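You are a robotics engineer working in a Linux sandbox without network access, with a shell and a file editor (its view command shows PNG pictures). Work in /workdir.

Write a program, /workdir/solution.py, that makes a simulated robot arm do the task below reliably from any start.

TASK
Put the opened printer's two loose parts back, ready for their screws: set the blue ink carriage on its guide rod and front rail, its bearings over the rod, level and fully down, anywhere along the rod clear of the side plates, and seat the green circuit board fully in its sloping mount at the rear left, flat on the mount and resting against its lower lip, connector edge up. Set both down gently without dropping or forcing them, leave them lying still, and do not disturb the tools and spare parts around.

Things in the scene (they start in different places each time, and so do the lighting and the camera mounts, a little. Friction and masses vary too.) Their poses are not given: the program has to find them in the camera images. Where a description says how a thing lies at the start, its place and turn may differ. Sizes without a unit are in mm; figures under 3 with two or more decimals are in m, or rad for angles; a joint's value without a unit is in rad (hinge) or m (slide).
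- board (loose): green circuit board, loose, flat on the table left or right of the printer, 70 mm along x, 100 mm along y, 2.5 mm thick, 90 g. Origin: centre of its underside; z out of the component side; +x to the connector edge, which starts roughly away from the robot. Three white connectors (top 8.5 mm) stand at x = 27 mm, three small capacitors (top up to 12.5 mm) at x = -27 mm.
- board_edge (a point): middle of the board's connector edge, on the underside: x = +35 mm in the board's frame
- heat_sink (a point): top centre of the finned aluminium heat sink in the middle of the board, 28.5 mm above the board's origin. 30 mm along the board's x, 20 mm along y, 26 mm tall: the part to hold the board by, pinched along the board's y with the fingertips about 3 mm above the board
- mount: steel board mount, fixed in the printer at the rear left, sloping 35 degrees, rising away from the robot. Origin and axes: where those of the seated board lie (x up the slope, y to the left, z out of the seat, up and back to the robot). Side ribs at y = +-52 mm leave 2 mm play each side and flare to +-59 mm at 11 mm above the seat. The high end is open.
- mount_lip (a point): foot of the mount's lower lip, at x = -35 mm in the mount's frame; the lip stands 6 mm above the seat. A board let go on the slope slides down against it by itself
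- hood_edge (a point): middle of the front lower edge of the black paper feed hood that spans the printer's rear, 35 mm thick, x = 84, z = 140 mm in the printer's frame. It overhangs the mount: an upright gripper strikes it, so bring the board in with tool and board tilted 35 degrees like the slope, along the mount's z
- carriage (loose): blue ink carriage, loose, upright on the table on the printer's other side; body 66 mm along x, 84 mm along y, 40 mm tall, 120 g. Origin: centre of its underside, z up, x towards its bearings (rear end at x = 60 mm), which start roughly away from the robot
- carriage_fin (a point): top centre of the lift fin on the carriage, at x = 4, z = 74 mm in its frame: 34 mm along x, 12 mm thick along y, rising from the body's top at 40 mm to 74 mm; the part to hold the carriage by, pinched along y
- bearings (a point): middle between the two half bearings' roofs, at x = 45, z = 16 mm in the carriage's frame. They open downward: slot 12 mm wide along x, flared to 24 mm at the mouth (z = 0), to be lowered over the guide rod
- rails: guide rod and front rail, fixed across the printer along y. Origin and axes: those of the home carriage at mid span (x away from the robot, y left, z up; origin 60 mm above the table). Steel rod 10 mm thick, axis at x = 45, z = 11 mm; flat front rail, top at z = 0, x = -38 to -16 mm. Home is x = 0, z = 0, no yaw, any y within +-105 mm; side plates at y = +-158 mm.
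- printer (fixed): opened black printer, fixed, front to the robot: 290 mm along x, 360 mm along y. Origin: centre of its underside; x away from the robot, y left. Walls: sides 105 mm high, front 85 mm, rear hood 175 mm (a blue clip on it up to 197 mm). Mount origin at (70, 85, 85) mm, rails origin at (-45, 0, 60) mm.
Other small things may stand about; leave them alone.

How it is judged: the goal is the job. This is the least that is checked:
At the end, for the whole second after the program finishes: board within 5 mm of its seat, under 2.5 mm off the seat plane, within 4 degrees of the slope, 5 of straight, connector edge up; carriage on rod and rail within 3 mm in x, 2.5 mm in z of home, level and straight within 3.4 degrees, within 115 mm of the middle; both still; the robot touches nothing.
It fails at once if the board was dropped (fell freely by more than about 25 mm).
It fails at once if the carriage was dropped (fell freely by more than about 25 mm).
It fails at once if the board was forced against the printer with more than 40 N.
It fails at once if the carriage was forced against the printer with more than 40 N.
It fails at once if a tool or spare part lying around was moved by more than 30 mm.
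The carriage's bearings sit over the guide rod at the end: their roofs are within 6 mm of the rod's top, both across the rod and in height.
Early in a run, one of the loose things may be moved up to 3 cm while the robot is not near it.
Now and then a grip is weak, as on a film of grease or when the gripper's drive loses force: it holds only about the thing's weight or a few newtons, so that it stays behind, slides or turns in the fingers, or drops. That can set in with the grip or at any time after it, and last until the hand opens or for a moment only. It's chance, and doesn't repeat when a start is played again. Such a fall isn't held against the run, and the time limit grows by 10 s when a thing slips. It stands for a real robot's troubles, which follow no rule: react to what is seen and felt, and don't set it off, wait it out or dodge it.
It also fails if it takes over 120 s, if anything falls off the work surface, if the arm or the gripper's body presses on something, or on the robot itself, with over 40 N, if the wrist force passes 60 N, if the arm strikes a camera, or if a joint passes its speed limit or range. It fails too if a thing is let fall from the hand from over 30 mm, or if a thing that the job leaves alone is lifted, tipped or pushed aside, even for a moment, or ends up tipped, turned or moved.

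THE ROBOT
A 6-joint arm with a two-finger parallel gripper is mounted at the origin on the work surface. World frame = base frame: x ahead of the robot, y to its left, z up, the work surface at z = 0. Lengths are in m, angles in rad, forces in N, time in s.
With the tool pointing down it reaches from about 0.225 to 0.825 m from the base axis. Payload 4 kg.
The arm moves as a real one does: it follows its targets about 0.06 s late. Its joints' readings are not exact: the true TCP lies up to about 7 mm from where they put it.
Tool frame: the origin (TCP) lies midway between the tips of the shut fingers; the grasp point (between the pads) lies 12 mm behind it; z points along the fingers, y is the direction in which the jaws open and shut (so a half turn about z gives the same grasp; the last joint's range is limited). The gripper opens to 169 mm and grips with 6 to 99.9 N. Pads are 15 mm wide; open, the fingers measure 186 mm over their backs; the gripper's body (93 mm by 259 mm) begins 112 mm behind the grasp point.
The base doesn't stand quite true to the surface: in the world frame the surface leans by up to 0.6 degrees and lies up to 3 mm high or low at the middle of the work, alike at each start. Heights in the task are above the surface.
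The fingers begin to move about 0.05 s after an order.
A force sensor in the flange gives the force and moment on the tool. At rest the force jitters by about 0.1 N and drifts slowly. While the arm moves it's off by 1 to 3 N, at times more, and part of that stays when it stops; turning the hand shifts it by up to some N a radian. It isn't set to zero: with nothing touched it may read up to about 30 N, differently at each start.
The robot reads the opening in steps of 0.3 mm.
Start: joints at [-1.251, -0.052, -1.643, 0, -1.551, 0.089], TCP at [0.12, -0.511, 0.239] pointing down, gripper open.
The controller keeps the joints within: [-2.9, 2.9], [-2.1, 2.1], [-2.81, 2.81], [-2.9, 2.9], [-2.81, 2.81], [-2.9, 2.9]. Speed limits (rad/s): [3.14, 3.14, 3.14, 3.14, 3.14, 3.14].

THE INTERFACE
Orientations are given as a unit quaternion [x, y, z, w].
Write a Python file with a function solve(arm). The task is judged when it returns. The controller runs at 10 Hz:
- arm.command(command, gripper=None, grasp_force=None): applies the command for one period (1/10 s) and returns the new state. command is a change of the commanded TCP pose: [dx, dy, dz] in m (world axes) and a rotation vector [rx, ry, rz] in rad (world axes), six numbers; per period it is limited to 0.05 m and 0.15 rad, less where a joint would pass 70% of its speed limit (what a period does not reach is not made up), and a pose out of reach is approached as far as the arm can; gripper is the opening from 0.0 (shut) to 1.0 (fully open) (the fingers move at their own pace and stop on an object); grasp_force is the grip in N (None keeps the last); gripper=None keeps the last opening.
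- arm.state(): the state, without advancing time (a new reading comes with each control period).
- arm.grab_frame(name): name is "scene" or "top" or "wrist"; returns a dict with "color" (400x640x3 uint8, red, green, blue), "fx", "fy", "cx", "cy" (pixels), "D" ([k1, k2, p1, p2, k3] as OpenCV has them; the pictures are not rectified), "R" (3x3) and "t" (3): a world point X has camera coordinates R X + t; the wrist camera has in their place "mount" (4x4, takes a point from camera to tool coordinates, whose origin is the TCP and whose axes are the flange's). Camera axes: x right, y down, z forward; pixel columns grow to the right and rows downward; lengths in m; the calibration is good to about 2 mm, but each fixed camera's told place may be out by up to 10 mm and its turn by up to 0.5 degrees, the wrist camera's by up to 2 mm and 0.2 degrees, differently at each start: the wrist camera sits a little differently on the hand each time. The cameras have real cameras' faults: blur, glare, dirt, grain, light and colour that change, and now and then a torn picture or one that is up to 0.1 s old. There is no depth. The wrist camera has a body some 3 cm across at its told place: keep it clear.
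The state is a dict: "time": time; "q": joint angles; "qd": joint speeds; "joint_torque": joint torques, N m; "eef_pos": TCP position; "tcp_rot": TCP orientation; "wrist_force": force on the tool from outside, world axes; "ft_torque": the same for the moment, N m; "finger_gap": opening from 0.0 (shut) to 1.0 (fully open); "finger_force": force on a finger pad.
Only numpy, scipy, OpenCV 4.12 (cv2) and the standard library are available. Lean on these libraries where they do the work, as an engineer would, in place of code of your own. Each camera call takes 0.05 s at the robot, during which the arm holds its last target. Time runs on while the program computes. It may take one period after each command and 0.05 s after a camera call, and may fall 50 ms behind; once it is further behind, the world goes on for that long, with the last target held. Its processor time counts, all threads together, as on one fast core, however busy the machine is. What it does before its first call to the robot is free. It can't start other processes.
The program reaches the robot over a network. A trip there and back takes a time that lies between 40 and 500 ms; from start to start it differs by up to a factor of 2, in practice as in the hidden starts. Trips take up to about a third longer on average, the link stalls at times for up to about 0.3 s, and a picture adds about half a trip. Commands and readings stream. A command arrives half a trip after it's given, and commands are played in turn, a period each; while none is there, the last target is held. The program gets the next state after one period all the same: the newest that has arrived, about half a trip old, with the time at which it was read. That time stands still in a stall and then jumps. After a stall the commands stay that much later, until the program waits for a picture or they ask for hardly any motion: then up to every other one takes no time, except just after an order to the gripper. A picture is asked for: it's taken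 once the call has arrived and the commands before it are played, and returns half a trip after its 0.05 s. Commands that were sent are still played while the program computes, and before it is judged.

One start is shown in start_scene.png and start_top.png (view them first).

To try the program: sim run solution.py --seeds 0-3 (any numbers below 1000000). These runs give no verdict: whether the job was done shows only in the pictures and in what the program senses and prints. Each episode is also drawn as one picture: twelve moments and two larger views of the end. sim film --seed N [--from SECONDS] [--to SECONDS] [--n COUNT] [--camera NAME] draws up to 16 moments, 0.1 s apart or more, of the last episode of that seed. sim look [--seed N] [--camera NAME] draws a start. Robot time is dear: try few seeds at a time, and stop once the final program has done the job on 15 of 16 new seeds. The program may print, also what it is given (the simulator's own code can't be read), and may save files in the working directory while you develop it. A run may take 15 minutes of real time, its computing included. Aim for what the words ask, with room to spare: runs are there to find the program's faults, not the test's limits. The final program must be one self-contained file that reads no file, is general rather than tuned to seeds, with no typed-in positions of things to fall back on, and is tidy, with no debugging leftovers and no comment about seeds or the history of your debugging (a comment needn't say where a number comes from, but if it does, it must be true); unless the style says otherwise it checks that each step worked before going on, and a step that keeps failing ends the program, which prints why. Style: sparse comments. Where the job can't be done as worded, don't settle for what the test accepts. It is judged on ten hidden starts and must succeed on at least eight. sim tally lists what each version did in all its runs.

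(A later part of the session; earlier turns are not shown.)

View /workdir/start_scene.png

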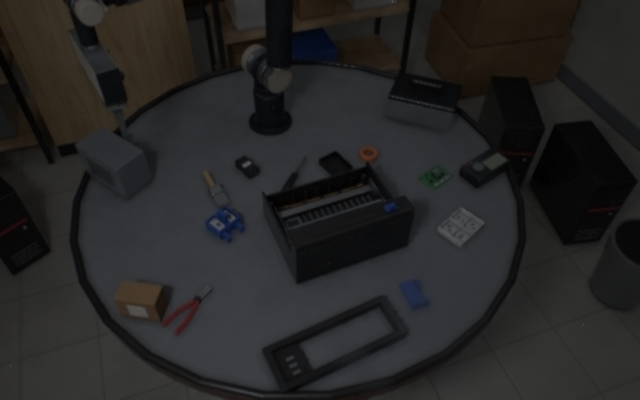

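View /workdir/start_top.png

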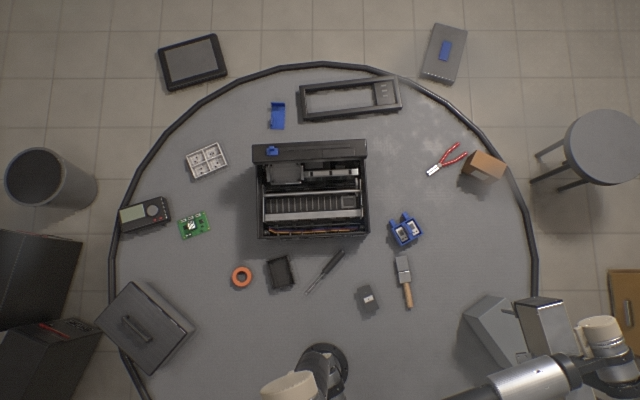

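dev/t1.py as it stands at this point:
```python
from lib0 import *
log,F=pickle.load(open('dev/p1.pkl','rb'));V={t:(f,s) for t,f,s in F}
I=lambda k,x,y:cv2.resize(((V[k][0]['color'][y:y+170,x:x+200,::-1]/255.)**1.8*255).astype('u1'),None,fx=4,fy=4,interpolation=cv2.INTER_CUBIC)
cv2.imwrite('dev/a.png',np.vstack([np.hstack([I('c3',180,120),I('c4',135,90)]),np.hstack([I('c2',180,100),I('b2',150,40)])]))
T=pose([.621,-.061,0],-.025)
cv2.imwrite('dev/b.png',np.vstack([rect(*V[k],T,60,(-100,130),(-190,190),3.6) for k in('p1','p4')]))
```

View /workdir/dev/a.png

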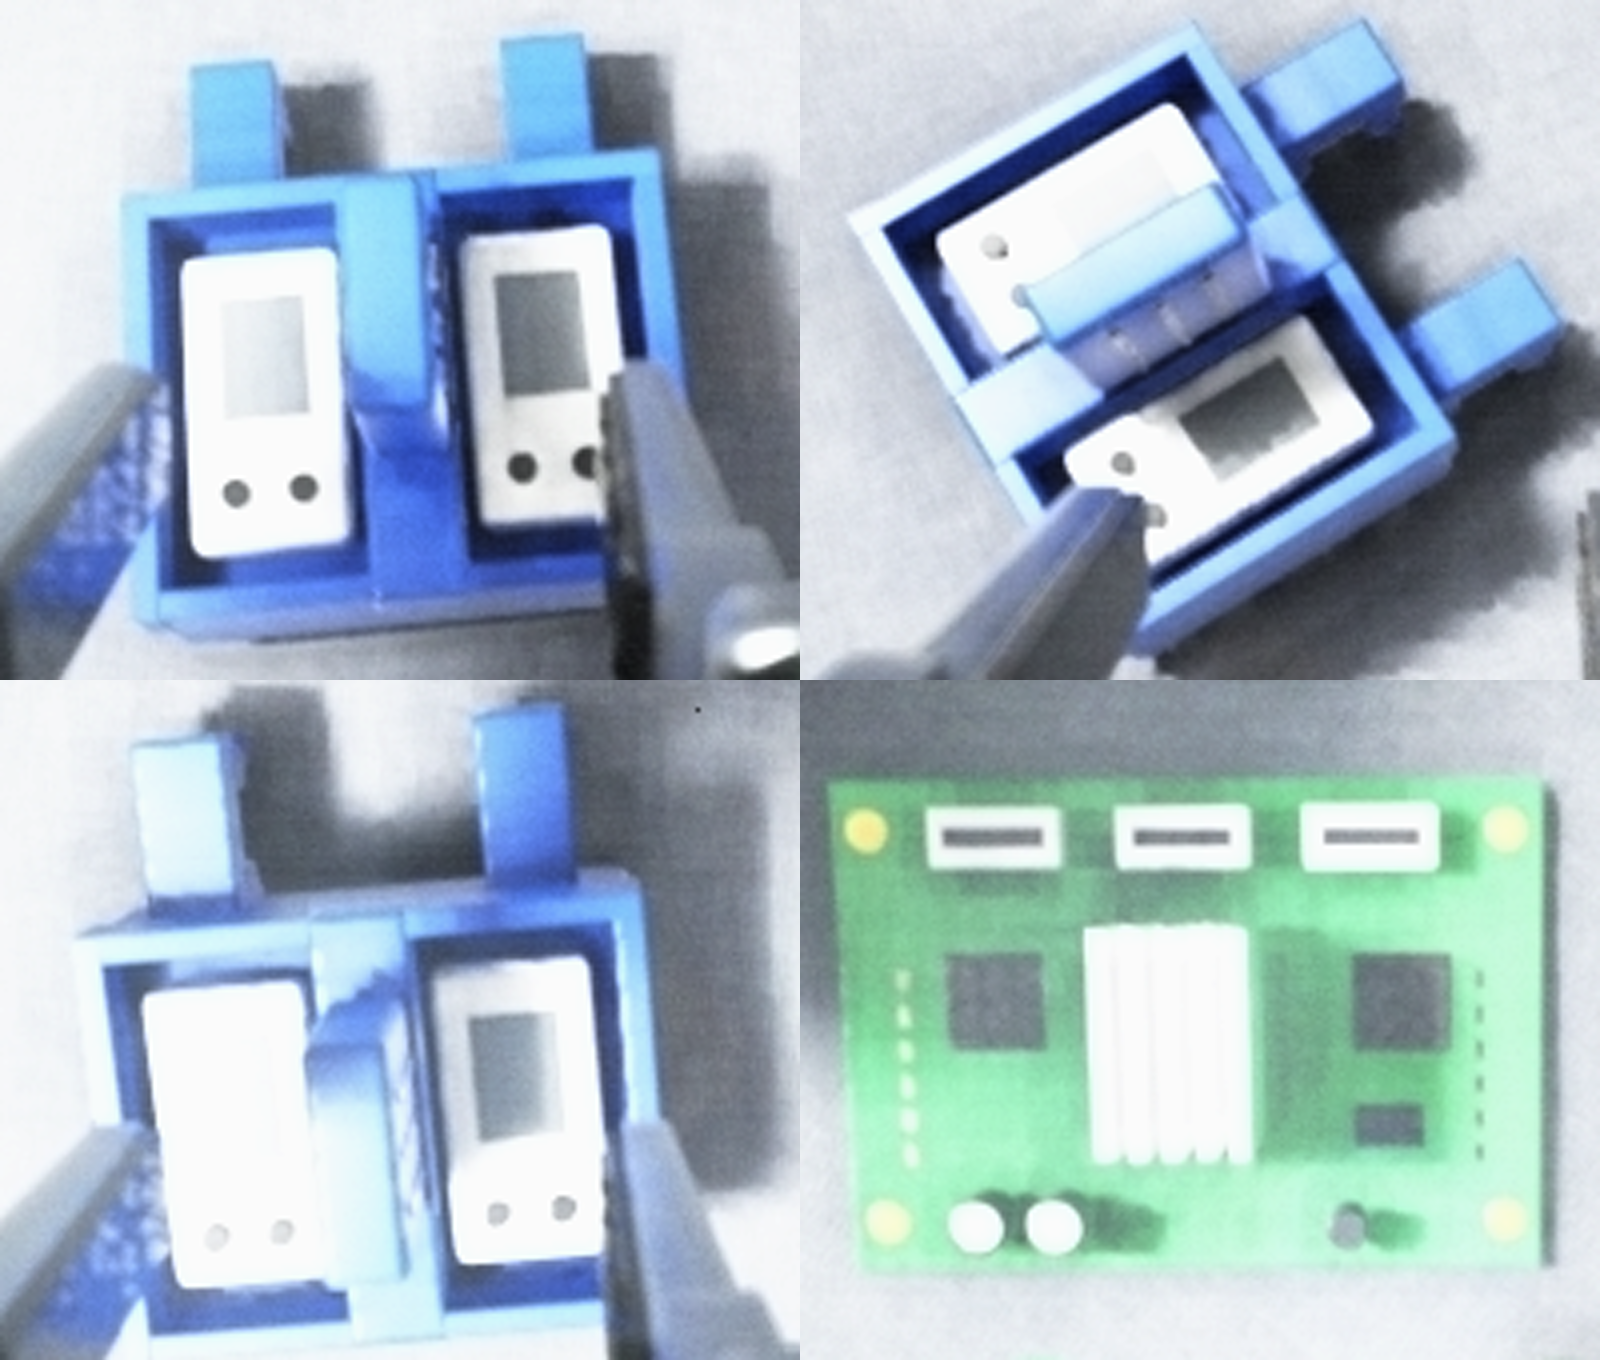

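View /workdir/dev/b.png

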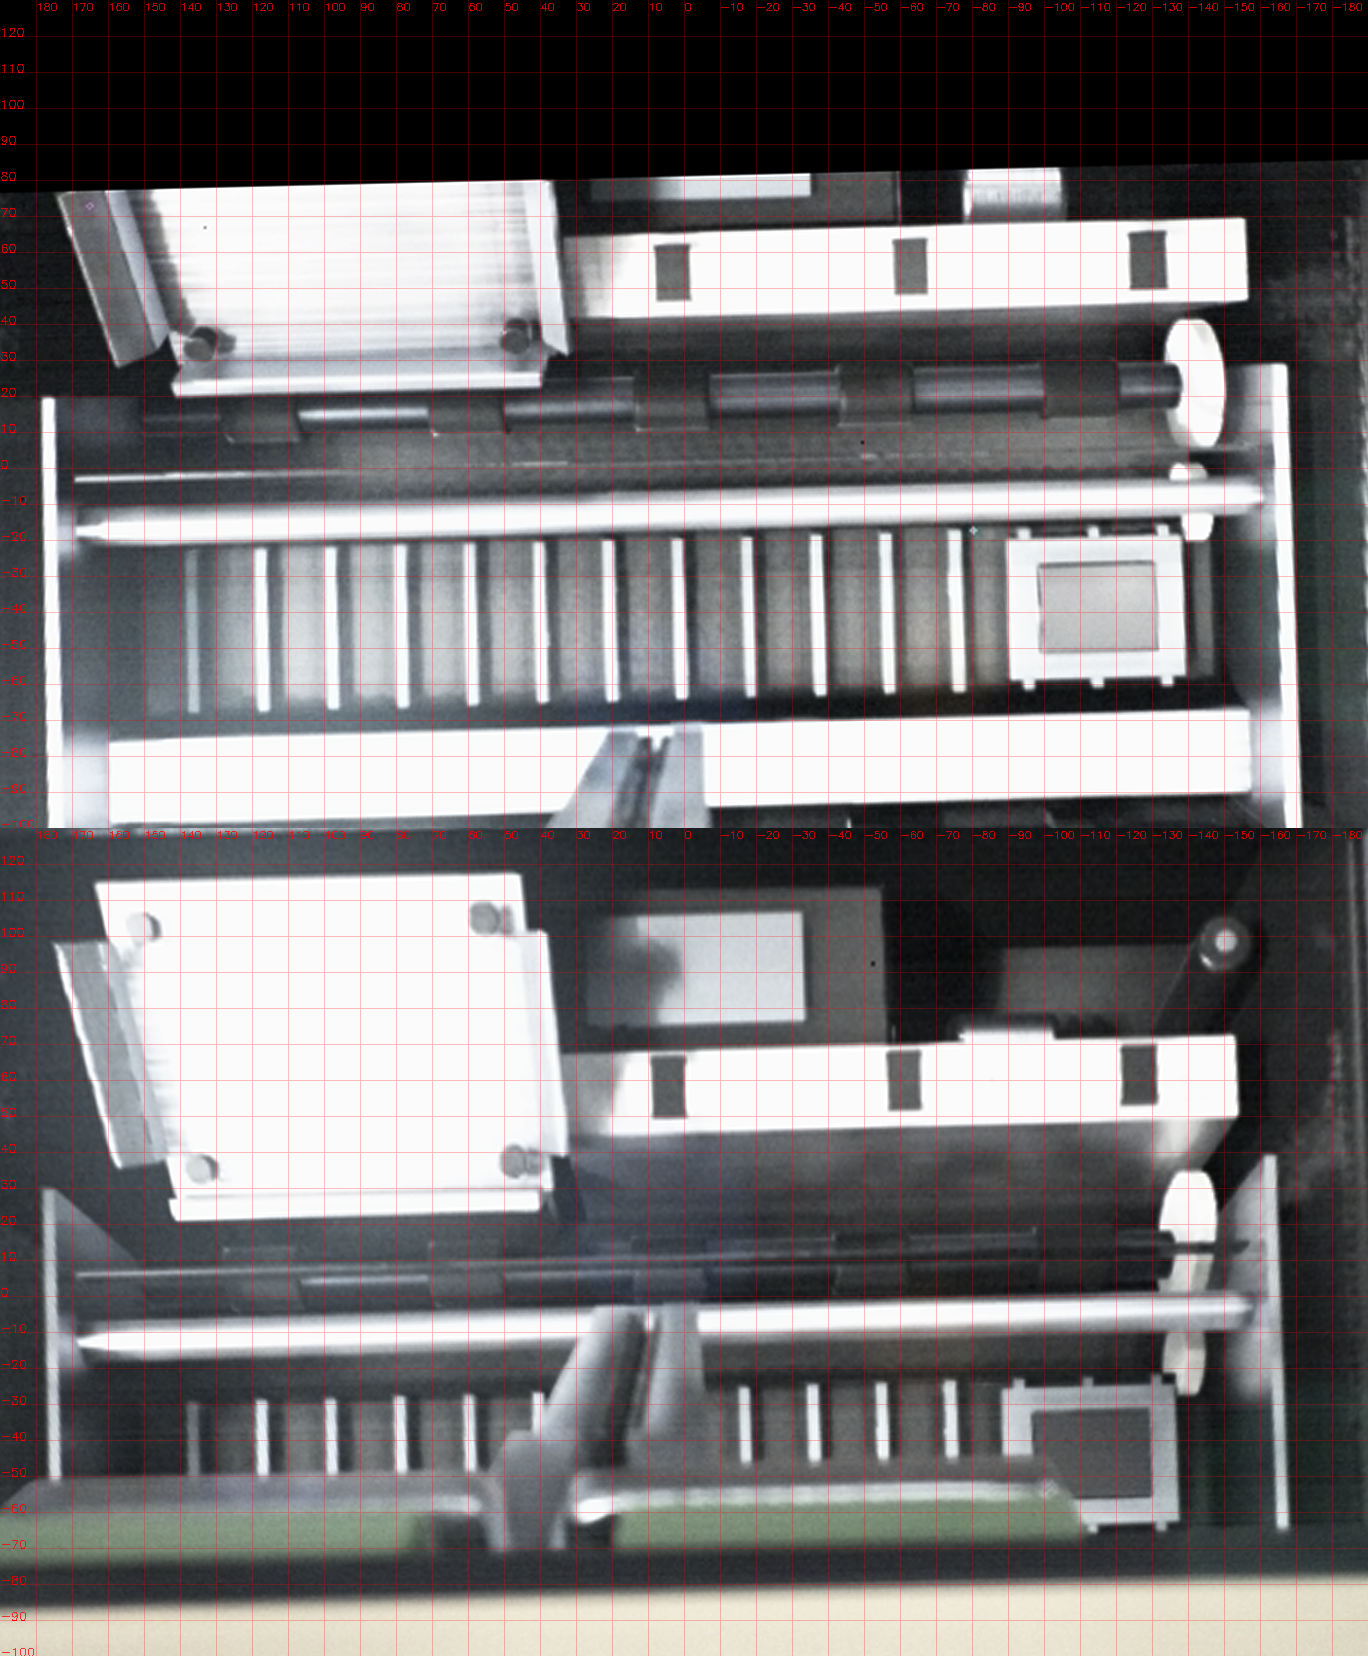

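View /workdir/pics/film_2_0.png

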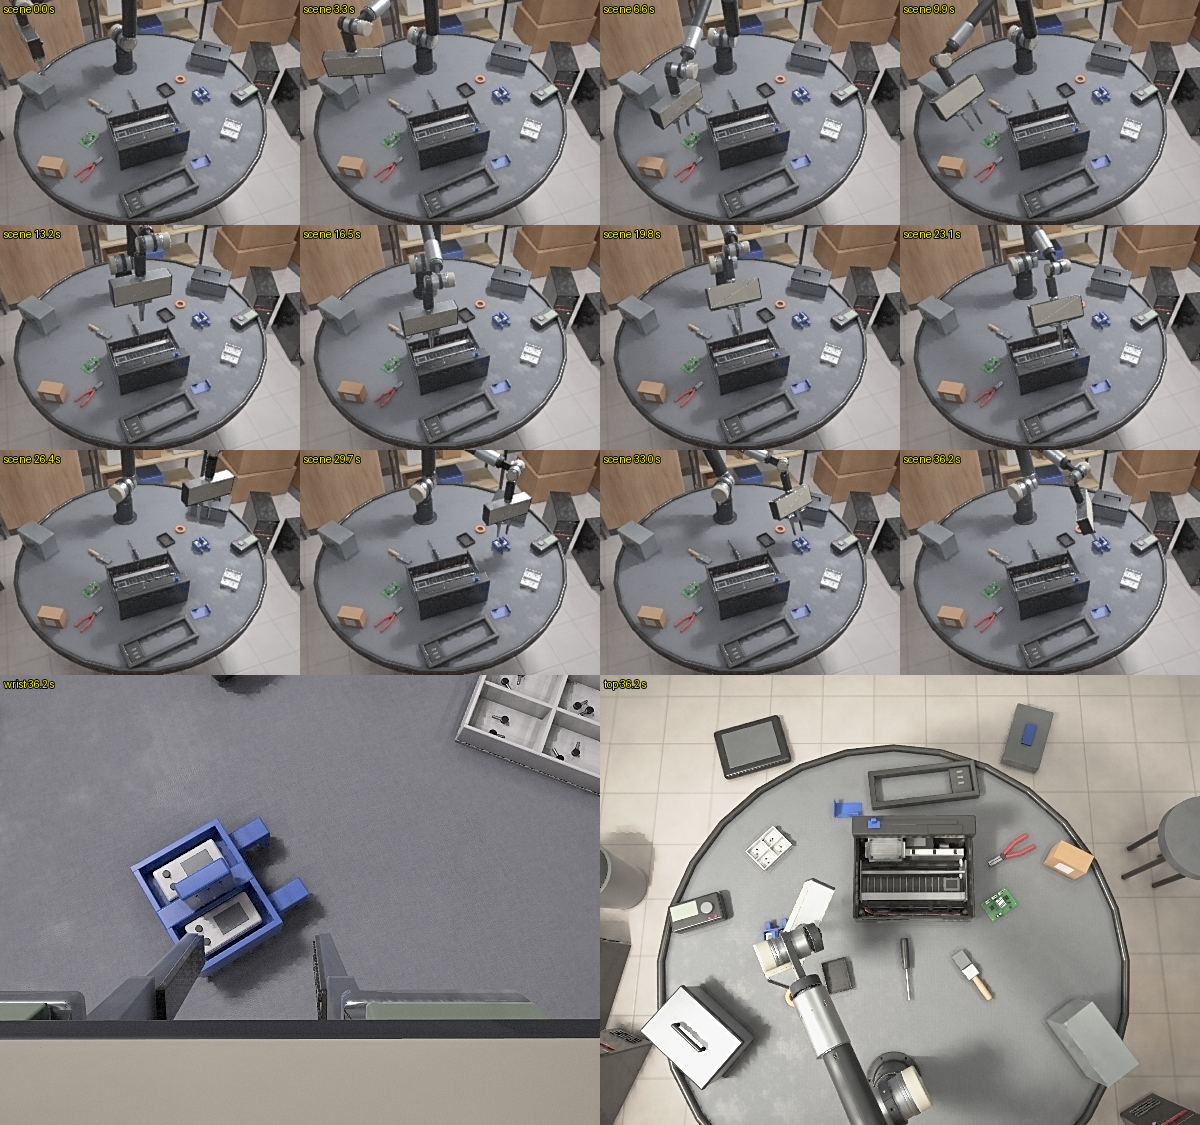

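```bash
cd /workdir; cat > dev/v1.py <<'E'
import itertools

import cv2
import numpy as np
from scipy.spatial.transform import Rotation

cv2.setNumThreads(1)
MM = 0.001
SLOPE = np.radians(35)
GREY, RED, GREENNESS, BLUENESS = range(4)


# ---------------------------------------------------------------- geometry

def pose(x=0.0, y=0.0, z=0.0, yaw=0.0, rise=0.0):
    """A pose from millimetres, a turn about z and the rise of its x axis."""
    T = np.eye(4)
    T[:3, :3] = Rotation.from_euler("ZY", [yaw, -rise]).as_matrix()
    T[:3, 3] = np.array([x, y, z]) * MM
    return T


def rigid(R, t):
    T = np.eye(4)
    T[:3, :3], T[:3, 3] = R, t
    return T


def inv(T):
    return rigid(T[:3, :3].T, -T[:3, :3].T @ T[:3, 3])


def apply(T, points):
    return points @ T[:3, :3].T + T[:3, 3]


def nudged(T, shift, turn=(0, 0, 0)):
    return rigid(Rotation.from_rotvec(turn).as_matrix() @ T[:3, :3], T[:3, 3] + shift)


def between(A, B):
    """The shift and the rotation vector that take A to B."""
    return B[:3, 3] - A[:3, 3], Rotation.from_matrix(B[:3, :3] @ A[:3, :3].T).as_rotvec()


def yaw_of(T):
    return np.arctan2(-T[0, 1], T[1, 1])


def lean_of(T):
    return np.arccos(np.clip(T[2, 2], -1, 1))


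def boxes_of(*spans):
    """Boxes as (low, high) corners in metres, from (x0, x1, y0, y1, z0, z1) in millimetres."""
    return np.sort(np.array(spans, float).reshape(-1, 3, 2), axis=2).transpose(0, 2, 1) * MM


def crosses(eye, points, boxes, reach=1.0):
    """Whether each ray from eye meets a box before reach times the way to its point."""
    rays = (points - eye + 1e-9)[:, None, :]
    a, b = (boxes[:, 0] - eye) / rays, (boxes[:, 1] - eye) / rays
    enter, leave = np.minimum(a, b).max(2), np.maximum(a, b).min(2)
    return ((enter < leave) & (enter < reach) & (leave > 0)).any(1)


# ---------------------------------------------------------------- edge models

def patch(x0, x1, y0, y1, z, channel, sign=1, sides="fbrl", frame=np.eye(4)):
    """Front, back, right and left edges of a rectangle that is high (sign 1) or low in a channel."""
    (x0, x1), (y0, y1) = sorted((x0, x1)), sorted((y0, y1))
    edges = {"f": (x0, y0, x0, y1, 1, 0), "b": (x1, y0, x1, y1, -1, 0),
             "r": (x0, y0, x1, y0, 0, 1), "l": (x0, y1, x1, y1, 0, -1)}
    return [(apply(frame, np.array([[xa, ya, z], [xb, yb, z]]) * MM),
             frame[:3, :3] @ [nx, ny, 0] * sign, channel, False)
            for xa, ya, xb, yb, nx, ny in map(edges.get, sides)]


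def outline(boxes, channel):
    """Box edges that count only where they form the silhouette."""
    edges = []
    for box, axis, i, j in itertools.product(boxes, range(3), (0, 1), (0, 1)):
        u, v = (axis + 1) % 3, (axis + 2) % 3
        ends, inward = box.copy(), np.zeros(3)
        ends[:, u], ends[:, v] = box[i, u], box[j, v]
        inward[u], inward[v] = 1 - 2 * i, 1 - 2 * j
        edges.append((ends, inward, channel, True))
    return edges


class Model:
    """Points on a thing's visible edges, and the boxes that may hide them."""

    def __init__(self, edges, boxes, spacing, counts=None):
        rows = []
        self.counts = []
        for k,((a, b), inward, channel, rim) in enumerate(edges):
            length = np.linalg.norm(b - a)
            n = max(1, round(length / (spacing * MM))) if counts is None else counts[k]
            self.counts.append(n)
            rows += [(a + (b - a) * (i + 0.5) / n, (b - a) / length, inward, channel, rim)
                     for i in range(n)]
        self.points, self.along, self.inward, self.channel, self.rim = map(np.array, zip(*rows))
        self.boxes = boxes


class View:
    """One picture, its colour channels and its camera."""

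    def __init__(self, frame, tool, gap):
        self.K = np.array([[frame["fx"], 0, frame["cx"]], [0, frame["fy"], frame["cy"]], [0, 0, 1]])
        self.D = np.asarray(frame["D"], float)
        self.tool = tool
        self.from_world = (inv(tool @ frame["mount"]) if "mount" in frame
                           else rigid(frame["R"], frame["t"]))
        self.eye = inv(self.from_world)[:3, 3]
        half = gap / 2
        self.hand = boxes_of((-10, 10, half - 1, half + 11, -110, 2), (-10, 10, 1 - half, -half - 11, -110, 2),
                             (-400, 26, -130, 130, -124, -110), (-47, 47, -130, 130, -200, -124))
        rgb = cv2.GaussianBlur(frame["color"].astype(np.float32), (0, 0), 0.7)
        r, g, b = cv2.split(rgb)
        grey = (r + g + b) / 3
        level = float(np.percentile(grey[:260:4, ::4], 75)) + 10
        self.maps = cv2.merge([grey / level, r / level, 2 * (2 * g - r - b) / (grey + level),
                               2 * (b - r) / (grey + level)])

    def project(self, points):
        local = apply(self.from_world, points)
        if self.D.any():
            pixels = cv2.projectPoints(local.reshape(-1, 3), np.zeros(3), np.zeros(3), self.K, self.D)[0]
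            return pixels.reshape(points.shape[:-1] + (2,))
        return (local / local[..., 2:]) @ self.K[:2].T

    def sample(self, pixels):
        return cv2.remap(self.maps, pixels.astype(np.float32), None, cv2.INTER_LINEAR,
                         borderMode=cv2.BORDER_REPLICATE)

    def sees(self, points):
        pixels = self.project(points)
        inside = ((pixels > 4) & (pixels < np.array(self.maps.shape[1::-1]) - 5)).all(1)
        to_tool = inv(self.tool)
        return inside & ~crosses(apply(to_tool, self.eye), apply(to_tool, points), self.hand)

    def visible_edges(self, model, T):
        """Indices, pixels and picture normals (towards the high side) of the edge points in sight."""
        eye = apply(inv(T), self.eye)
        across = np.cross(model.along, model.points - eye)
        across *= (np.sign((across * model.inward).sum(1)) / np.linalg.norm(across, axis=1))[:, None]
        ok = self.sees(apply(T, model.points)) & ~crosses(eye, model.points, model.boxes, 0.998)
        for step in (0.2 * MM, 2 * MM):
            rim = ok & model.rim
            ok[rim] = ~crosses(eye, model.points[rim] - step * across[rim], model.boxes, np.inf)
        points = model.points[ok]
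        pixels, ahead, aside = (self.project(apply(T, points + MM * d)) for d in (0, model.along[ok], across[ok]))
        normals = (ahead - pixels)[:, ::-1] * [1, -1]
        normals *= (np.sign((normals * (aside - pixels)).sum(1)) / np.linalg.norm(normals, axis=1))[:, None]
        return np.flatnonzero(ok), pixels, normals

    def match(self, model, T, reach):
        """Look for each edge within reach pixels: indices, places found, normals, whether found."""
        index, pixels, normals = self.visible_edges(model, T)
        if not len(index):
            return index, pixels, normals, np.zeros(0, bool)
        rows, steps = np.arange(len(index)), np.arange(-reach - 2, reach + 3)
        line = pixels[:, None] + steps[:, None] * normals[:, None]
        tangents = (normals[:, ::-1] * [1, -1])[:, None]
        profile = np.mean([self.sample(line + k * tangents)[rows, :, model.channel[index]]
                           for k in (-1.5, 0, 1.5)], axis=0)
        slope = (profile[:, 2:] - profile[:, :-2]) / 2
        before, here, after = slope[:, :-2], slope[:, 1:-1], slope[:, 2:]
        peaks = np.where((here >= before) & (here > after) & (here > 0.015), here, 0)
        best = (np.sqrt(peaks) * np.exp(-0.7 * (steps[2:-2] / reach) ** 2)).argmax(1)
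        a, b, c = before[rows, best], here[rows, best], after[rows, best]
        offset = steps[2:-2][best] + np.clip((c - a) / np.maximum(4 * b - 2 * a - 2 * c, 1e-6), -0.5, 0.5)
        return index, pixels + offset[:, None] * normals, normals, peaks[rows, best] > 0


def fit(model, views, guess, spread, reaches=(10, 6, 4, 3)):
    """Robust edge fit near a guess, whose spread is (x, y, z, roll, pitch, yaw) in mm and degrees.
    Returns the pose and the share of the edge points in sight that agree with it."""
    stiffness = 1 / (np.array(spread) * np.repeat([MM, np.pi / 180], 3)) ** 2

    def misses(T, matches):
        return np.concatenate([((view.project(apply(T, model.points[i])) - at) * normal).sum(1)
                               for view, (i, at, normal, _) in zip(views, matches)])

    T = guess
    for reach in reaches:
        matches = [view.match(model, T, reach) for view in views]
        found = np.concatenate([m[3] for m in matches])
        if found.sum() < 15:
            return guess, 0.0
        miss = misses(T, matches)
        J = np.stack([misses(nudged(T, d[:3], d[3:]), matches) - miss for d in np.eye(6) * 1e-5], 1) / 1e-5
        for scale in np.array([0.6, 0.4, 0.25, 0.25]) * reach:
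            weight = 0.3 * found / (1 + (miss / scale) ** 2) ** 2 / scale ** 2
            step = -np.linalg.solve((J.T * weight) @ J + np.diag(stiffness),
                                    (J.T * weight) @ miss + stiffness * np.concatenate(between(guess, T)))
            T = nudged(T, step[:3], step[3:])
            miss = misses(T, matches)
    return T, float(np.mean(found & (np.abs(miss) < 1.3)))
E
cat > dev/bundle.py <<'E'
from v1 import *
import pickle
from scipy.optimize import least_squares
np.set_printoptions(precision=2,suppress=True,linewidth=200)
def mk(f,s):
    v=View(f,rigid(Rotation.from_quat(s['tcp_rot']).as_matrix(),s['eef_pos']),s['finger_gap']*169);v.im=f['color'];return v
def draw(v,m,T,sc=2,crop=None):
    im=cv2.resize(v.im[...,::-1],None,fx=sc,fy=sc,interpolation=cv2.INTER_CUBIC)
    i,p,n=v.visible_edges(m,T);_,q,_,ok=v.match(m,T,3)
    for a,b,o in zip(p,q,ok):
        cv2.circle(im,tuple(int(round(c)) for c in (a+.5)*sc-.5),2,(255,0,255) if o and np.linalg.norm(a-b)<1.3 else (0,0,255),-1 if o else 1)
    if crop:
        c=v.project(T[None,:3,3])[0];return cv2.getRectSubPix(im,(crop,crop),tuple(map(float,c*sc)))
    return im
def bundle(make,p0,sig,groups,reaches=(8,6,4,3,3,3)):
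    # groups: list of (views,T)
    keys=list(p0);x0=np.array([p0[k] for k in keys],float);s=np.array([sig.get(k,4) for k in keys])
    m0=make(p0,None);VV=[(g,v) for g,(vs,T) in enumerate(groups) for v in vs];n=len(keys);G=len(groups)
    x=np.r_[x0,np.zeros(6*G+6*len(VV))]
    def un(x):
        m=make(dict(zip(keys,x[:n])),m0.counts);d=x[n:].reshape(-1,6)*.001
        return m,[nudged(groups[g][1],(d[g]+d[G+k])[:3],(d[g]+d[G+k])[3:]) for k,(g,v) in enumerate(VV)]
    for r in reaches:
        m,Ts=un(x);M=[v.match(m,T,r) for (g,v),T in zip(VV,Ts)]
        def res(x):
            m,Ts=un(x)
            e=np.concatenate([(((v.project(apply(T,m.points[i]))-at)*nn).sum(1))[ok] for (g,v),T,(i,at,nn,ok) in zip(VV,Ts,M)])
            c=r/4;e=np.sign(e)*c*np.sqrt(np.log1p((e/c)**2))
            return np.r_[e,(x[:n]-x0)/s,(x[n+6*G:].reshape(-1,6)/[.4,.4,.3,1,1,1]).ravel()]
        x=least_squares(res,x,max_nfev=8).x
    m,Ts=un(x);print({k:round(float(a),1) for k,a in zip(keys,x)});print(x[n:].reshape(-1,6));print(Ts[0][:3,3]*1000,Rotation.from_matrix(Ts[0][:3,:3]).as_euler('xyz',degrees=True))
    return m,Ts
def grid(L,n):
    L=L+[0*L[0]]*(-len(L)%n);return np.vstack([np.hstack(L[i:i+n]) for i in range(0,len(L),n)])
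MOUNT=pose(70,85,85,rise=SLOPE)
def printer(p,c):
    p=type('P',(),p)
    E=patch(-83,-61,-150,150,60,GREY,sides='fb')+patch(-p.rr,p.rr,-130,140,71,GREY,sides='fb')
    E+=patch(p.bx0,p.bx1,p.by0,15,p.bz,GREY,sides='fbr')
    for y in(p.y1,p.y2,p.y3):E+=patch(p.px0,p.px1,y-p.pw,y+p.pw,p.bz,GREY,-1)
    for k in range(-4,7):E+=patch(-45,-20,p.ry+k*p.rs-p.rw,p.ry+k*p.rs+p.rw,p.rz,GREY,sides='rl')
    E+=patch(p.cx0,p.cx1,p.cy0,p.cy1,p.cz,GREY)
    E+=patch(-90,28,158,p.sy,p.sz,GREY,sides='l')+patch(-90,28,-158,-p.sy,p.sz,GREY,sides='r')
    E+=patch(26,p.mx,-p.my,p.my,p.mz,GREY,sides='brl',frame=MOUNT)+patch(p.lx,-35,-48,48,6,GREY,sides='f',frame=MOUNT)+patch(-22,18,-p.wy,p.wy,p.wz,GREY,sides='rl',frame=MOUNT)
    E+=patch(p.kx0,p.kx1,p.ky0,p.ky1,p.kz,BLUENESS,sides='frl')
    return Model(E,boxes_of((84,145,-180,180,140,175)),7,c)
PP=dict(rr=4.5,bx0=55,bx1=77,by0=-152,bz=68,y1=3,y2=-61,y3=-126,px0=58,px1=74,pw=4.7,ry=0,rs=20,rw=1.5,rz=47,cx0=-52,cx1=-12,cy0=-144,cy1=-94,cz=52,sy=162,sz=87,mx=35,my=52,mz=-1,lx=-38,wy=61,wz=10,kx0=95,kx1=120,ky0=92,ky1=128,kz=179)
def board(p,c):
    p=type('P',(),p)
    B=boxes_of((-35,35,-50,50,0,2.5),(-15,15,-10,10,2.5,28.5))
    E=patch(-35,35,-50,50,2.5,GREENNESS)
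    for y in(p.y1,p.y2,p.y3):E+=patch(27-p.cx,27+p.cx,y-p.cy,y+p.cy,8.5,RED)
    E+=patch(p.ax0,p.ax1,p.ay0,p.ay1,p.az,GREY,-1)+patch(p.ax0,p.ax1,p.by0,p.by1,p.az,GREY,-1)+patch(p.dx0,p.dx1,p.dy0,p.dy1,p.az,GREY,-1)
    return Model(E,B,4,c)
BP=dict(y1=26,y2=0,y3=-26,cx=4.5,cy=9.5,ax0=-4,ax1=10,ay0=22,ay1=36,by0=-37,by1=-23,az=4,dx0=-18,dx1=-12,dy0=-34,dy1=-24)
def carriage(p,c):
    p=type('P',(),p)
    B=boxes_of((-33,33,-42,42,0,40),(-13,21,-6,6,40,74),(33,p.ex,p.y0,p.y1,p.z0,p.z1),(33,p.ex,-p.y0,-p.y1,p.z0,p.z1))
    E=outline(B,BLUENESS)
    for s in(1,-1):E+=patch(p.cx0,p.cx1,s*p.cy0,s*p.cy1,p.cz,RED)
    m=Model(E,B,4,c)
    return m
CP=dict(ex=57,y0=20,y1=33,z0=8,z1=24,cx0=-23,cx1=23,cy0=10,cy1=34,cz=41)
if __name__=='__main__':
    log,F=pickle.load(open('dev/p1.pkl','rb'));V={t:mk(f,s) for t,f,s in F}
    vs=[V[f'p{i}'] for i in range(8)]
    m,Ts=bundle(printer,PP,{},[(vs,pose(610.3,-59,0,.003))],(6,4,3,3,3))
    cv2.imwrite('dev/b.png',grid([draw(vs[i],m,Ts[i])[:600] for i in(1,4,6)],1))
    vs=[V[f'b{i}'] for i in range(4)];T,q=fit(board(BP,None),vs,pose(521,-354,0,.6),(20,20,5,1,1,20),(25,15,10,6,4,3));print(q)
    m,Ts=bundle(board,BP,{},[(vs,T)],(4,3,3));L=[draw(v,m,T,2,400) for v,T in zip(vs,Ts)]
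    vs=[V[f'c{i}'] for i in range(5)];T,q=fit(carriage(CP,None),vs,pose(424,350,0,.18),(20,20,5,1,1,20),(25,15,10,6,4,3));print(q)
    m,Ts=bundle(carriage,CP,{},[(vs,T)],(5,4,3));L+=[draw(v,m,T,2,400) for v,T in zip(vs,Ts)][1:]
    cv2.imwrite('dev/a.png',grid(L,4))
E
time python3 dev/bundle.py
```

View /workdir/dev/a.png

View /workdir/dev/b.png

```text
{'rr': 5.1, 'bx0': 52.2, 'bx1': 75.0, 'by0': -157.4, 'bz': 73.5, 'y1': -2.0, 'y2': -66.1, 'y3': -130.3, 'px0': 56.6, 'px1': 72.0, 'pw': 4.6, 'ry': 0.2, 'rs': 19.9, 'rw': 2.0, 'rz': 48.8, 'cx0': -53.6, 'cx1': -12.7, 'cy0': -144.8, 'cy1': -93.9, 'cz': 49.7, 'sy': 161.6, 'sz': 86.9, 'mx': 37.4, 'my': 52.8, 'mz': -3.5, 'lx': -39.2, 'wy': 59.7, 'wz': 13.4, 'kx0': 98.0, 'kx1': 120.0, 'ky0': 95.8, 'ky1': 131.7, 'kz': 180.2}
[[-1.41  1.16 -1.73  3.63 19.78 -0.65]
 [-0.2   0.19  0.22  0.03 -0.18 -0.41]
 [ 0.07  0.13 -0.05  0.05  0.01  0.32]
 [ 0.88  0.91  0.06 -0.3   0.4   1.23]
 [ 0.29 -0.88 -0.02  0.1   0.15 -0.3 ]
 [-1.03  0.37 -0.42  0.   -0.23  0.11]
 [ 0.24 -0.35  0.06  0.3   0.07 -0.33]
 [-0.09 -0.21 -0.03 -0.03  0.02 -0.01]
 [-0.16 -0.16  0.17 -0.16 -0.25 -0.63]]
[608.68 -57.66  -1.51] [0.21 1.12 0.11]
0.19077568134171907
{'y1': 29.3, 'y2': -0.9, 'y3': -25.1, 'cx': 3.8, 'cy': 11.9, 'ax0': -3.3, 'ax1': 9.9, 'ay0': 24.6, 'ay1': 34.1, 'by0': -37.0, 'by1': -23.0, 'az': 5.4, 'dx0': -18.0, 'dx1': -12.0, 'dy0': -34.0, 'dy1': -24.0}
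[[   0.41   -0.75    7.13 -130.66  129.31  -16.86]
 [  -0.54   -0.12    0.04    0.      0.02    0.06]
 [   0.11   -0.11   -0.01   -0.01    0.03    0.04]
 [   0.54    0.05   -0.03    0.01   -0.04   -0.16]
 [  -0.11    0.17    0.      0.     -0.01    0.05]]
[ 521.16 -349.2    12.88] [-2.05 10.16 34.05]
0.43186582809224316
{'ex': 60.8, 'y0': 19.6, 'y1': 33.6, 'z0': 14.6, 'z1': 36.7, 'cx0': -23.6, 'cx1': 22.7, 'cy0': 9.7, 'cy1': 33.3, 'cz': 45.6}
[[ -4.26   0.91  -6.85   4.15  83.07 -18.28]
 [  0.05  -0.06   0.02  -0.06  -0.05  -0.47]
 [ -0.1    0.07   0.02   0.03   0.07   0.01]
 [  0.13   0.42  -0.03  -0.05   0.05   0.08]
 [  0.33  -0.61   0.01   0.11   0.09  -0.03]
 [ -0.41   0.18  -0.02  -0.03  -0.17   0.4 ]]
[407.46 352.37  -6.29] [ 0.74  4.96 10.67]

real	0m12.158s
user	0m32.433s
sys	0m0.220s
```

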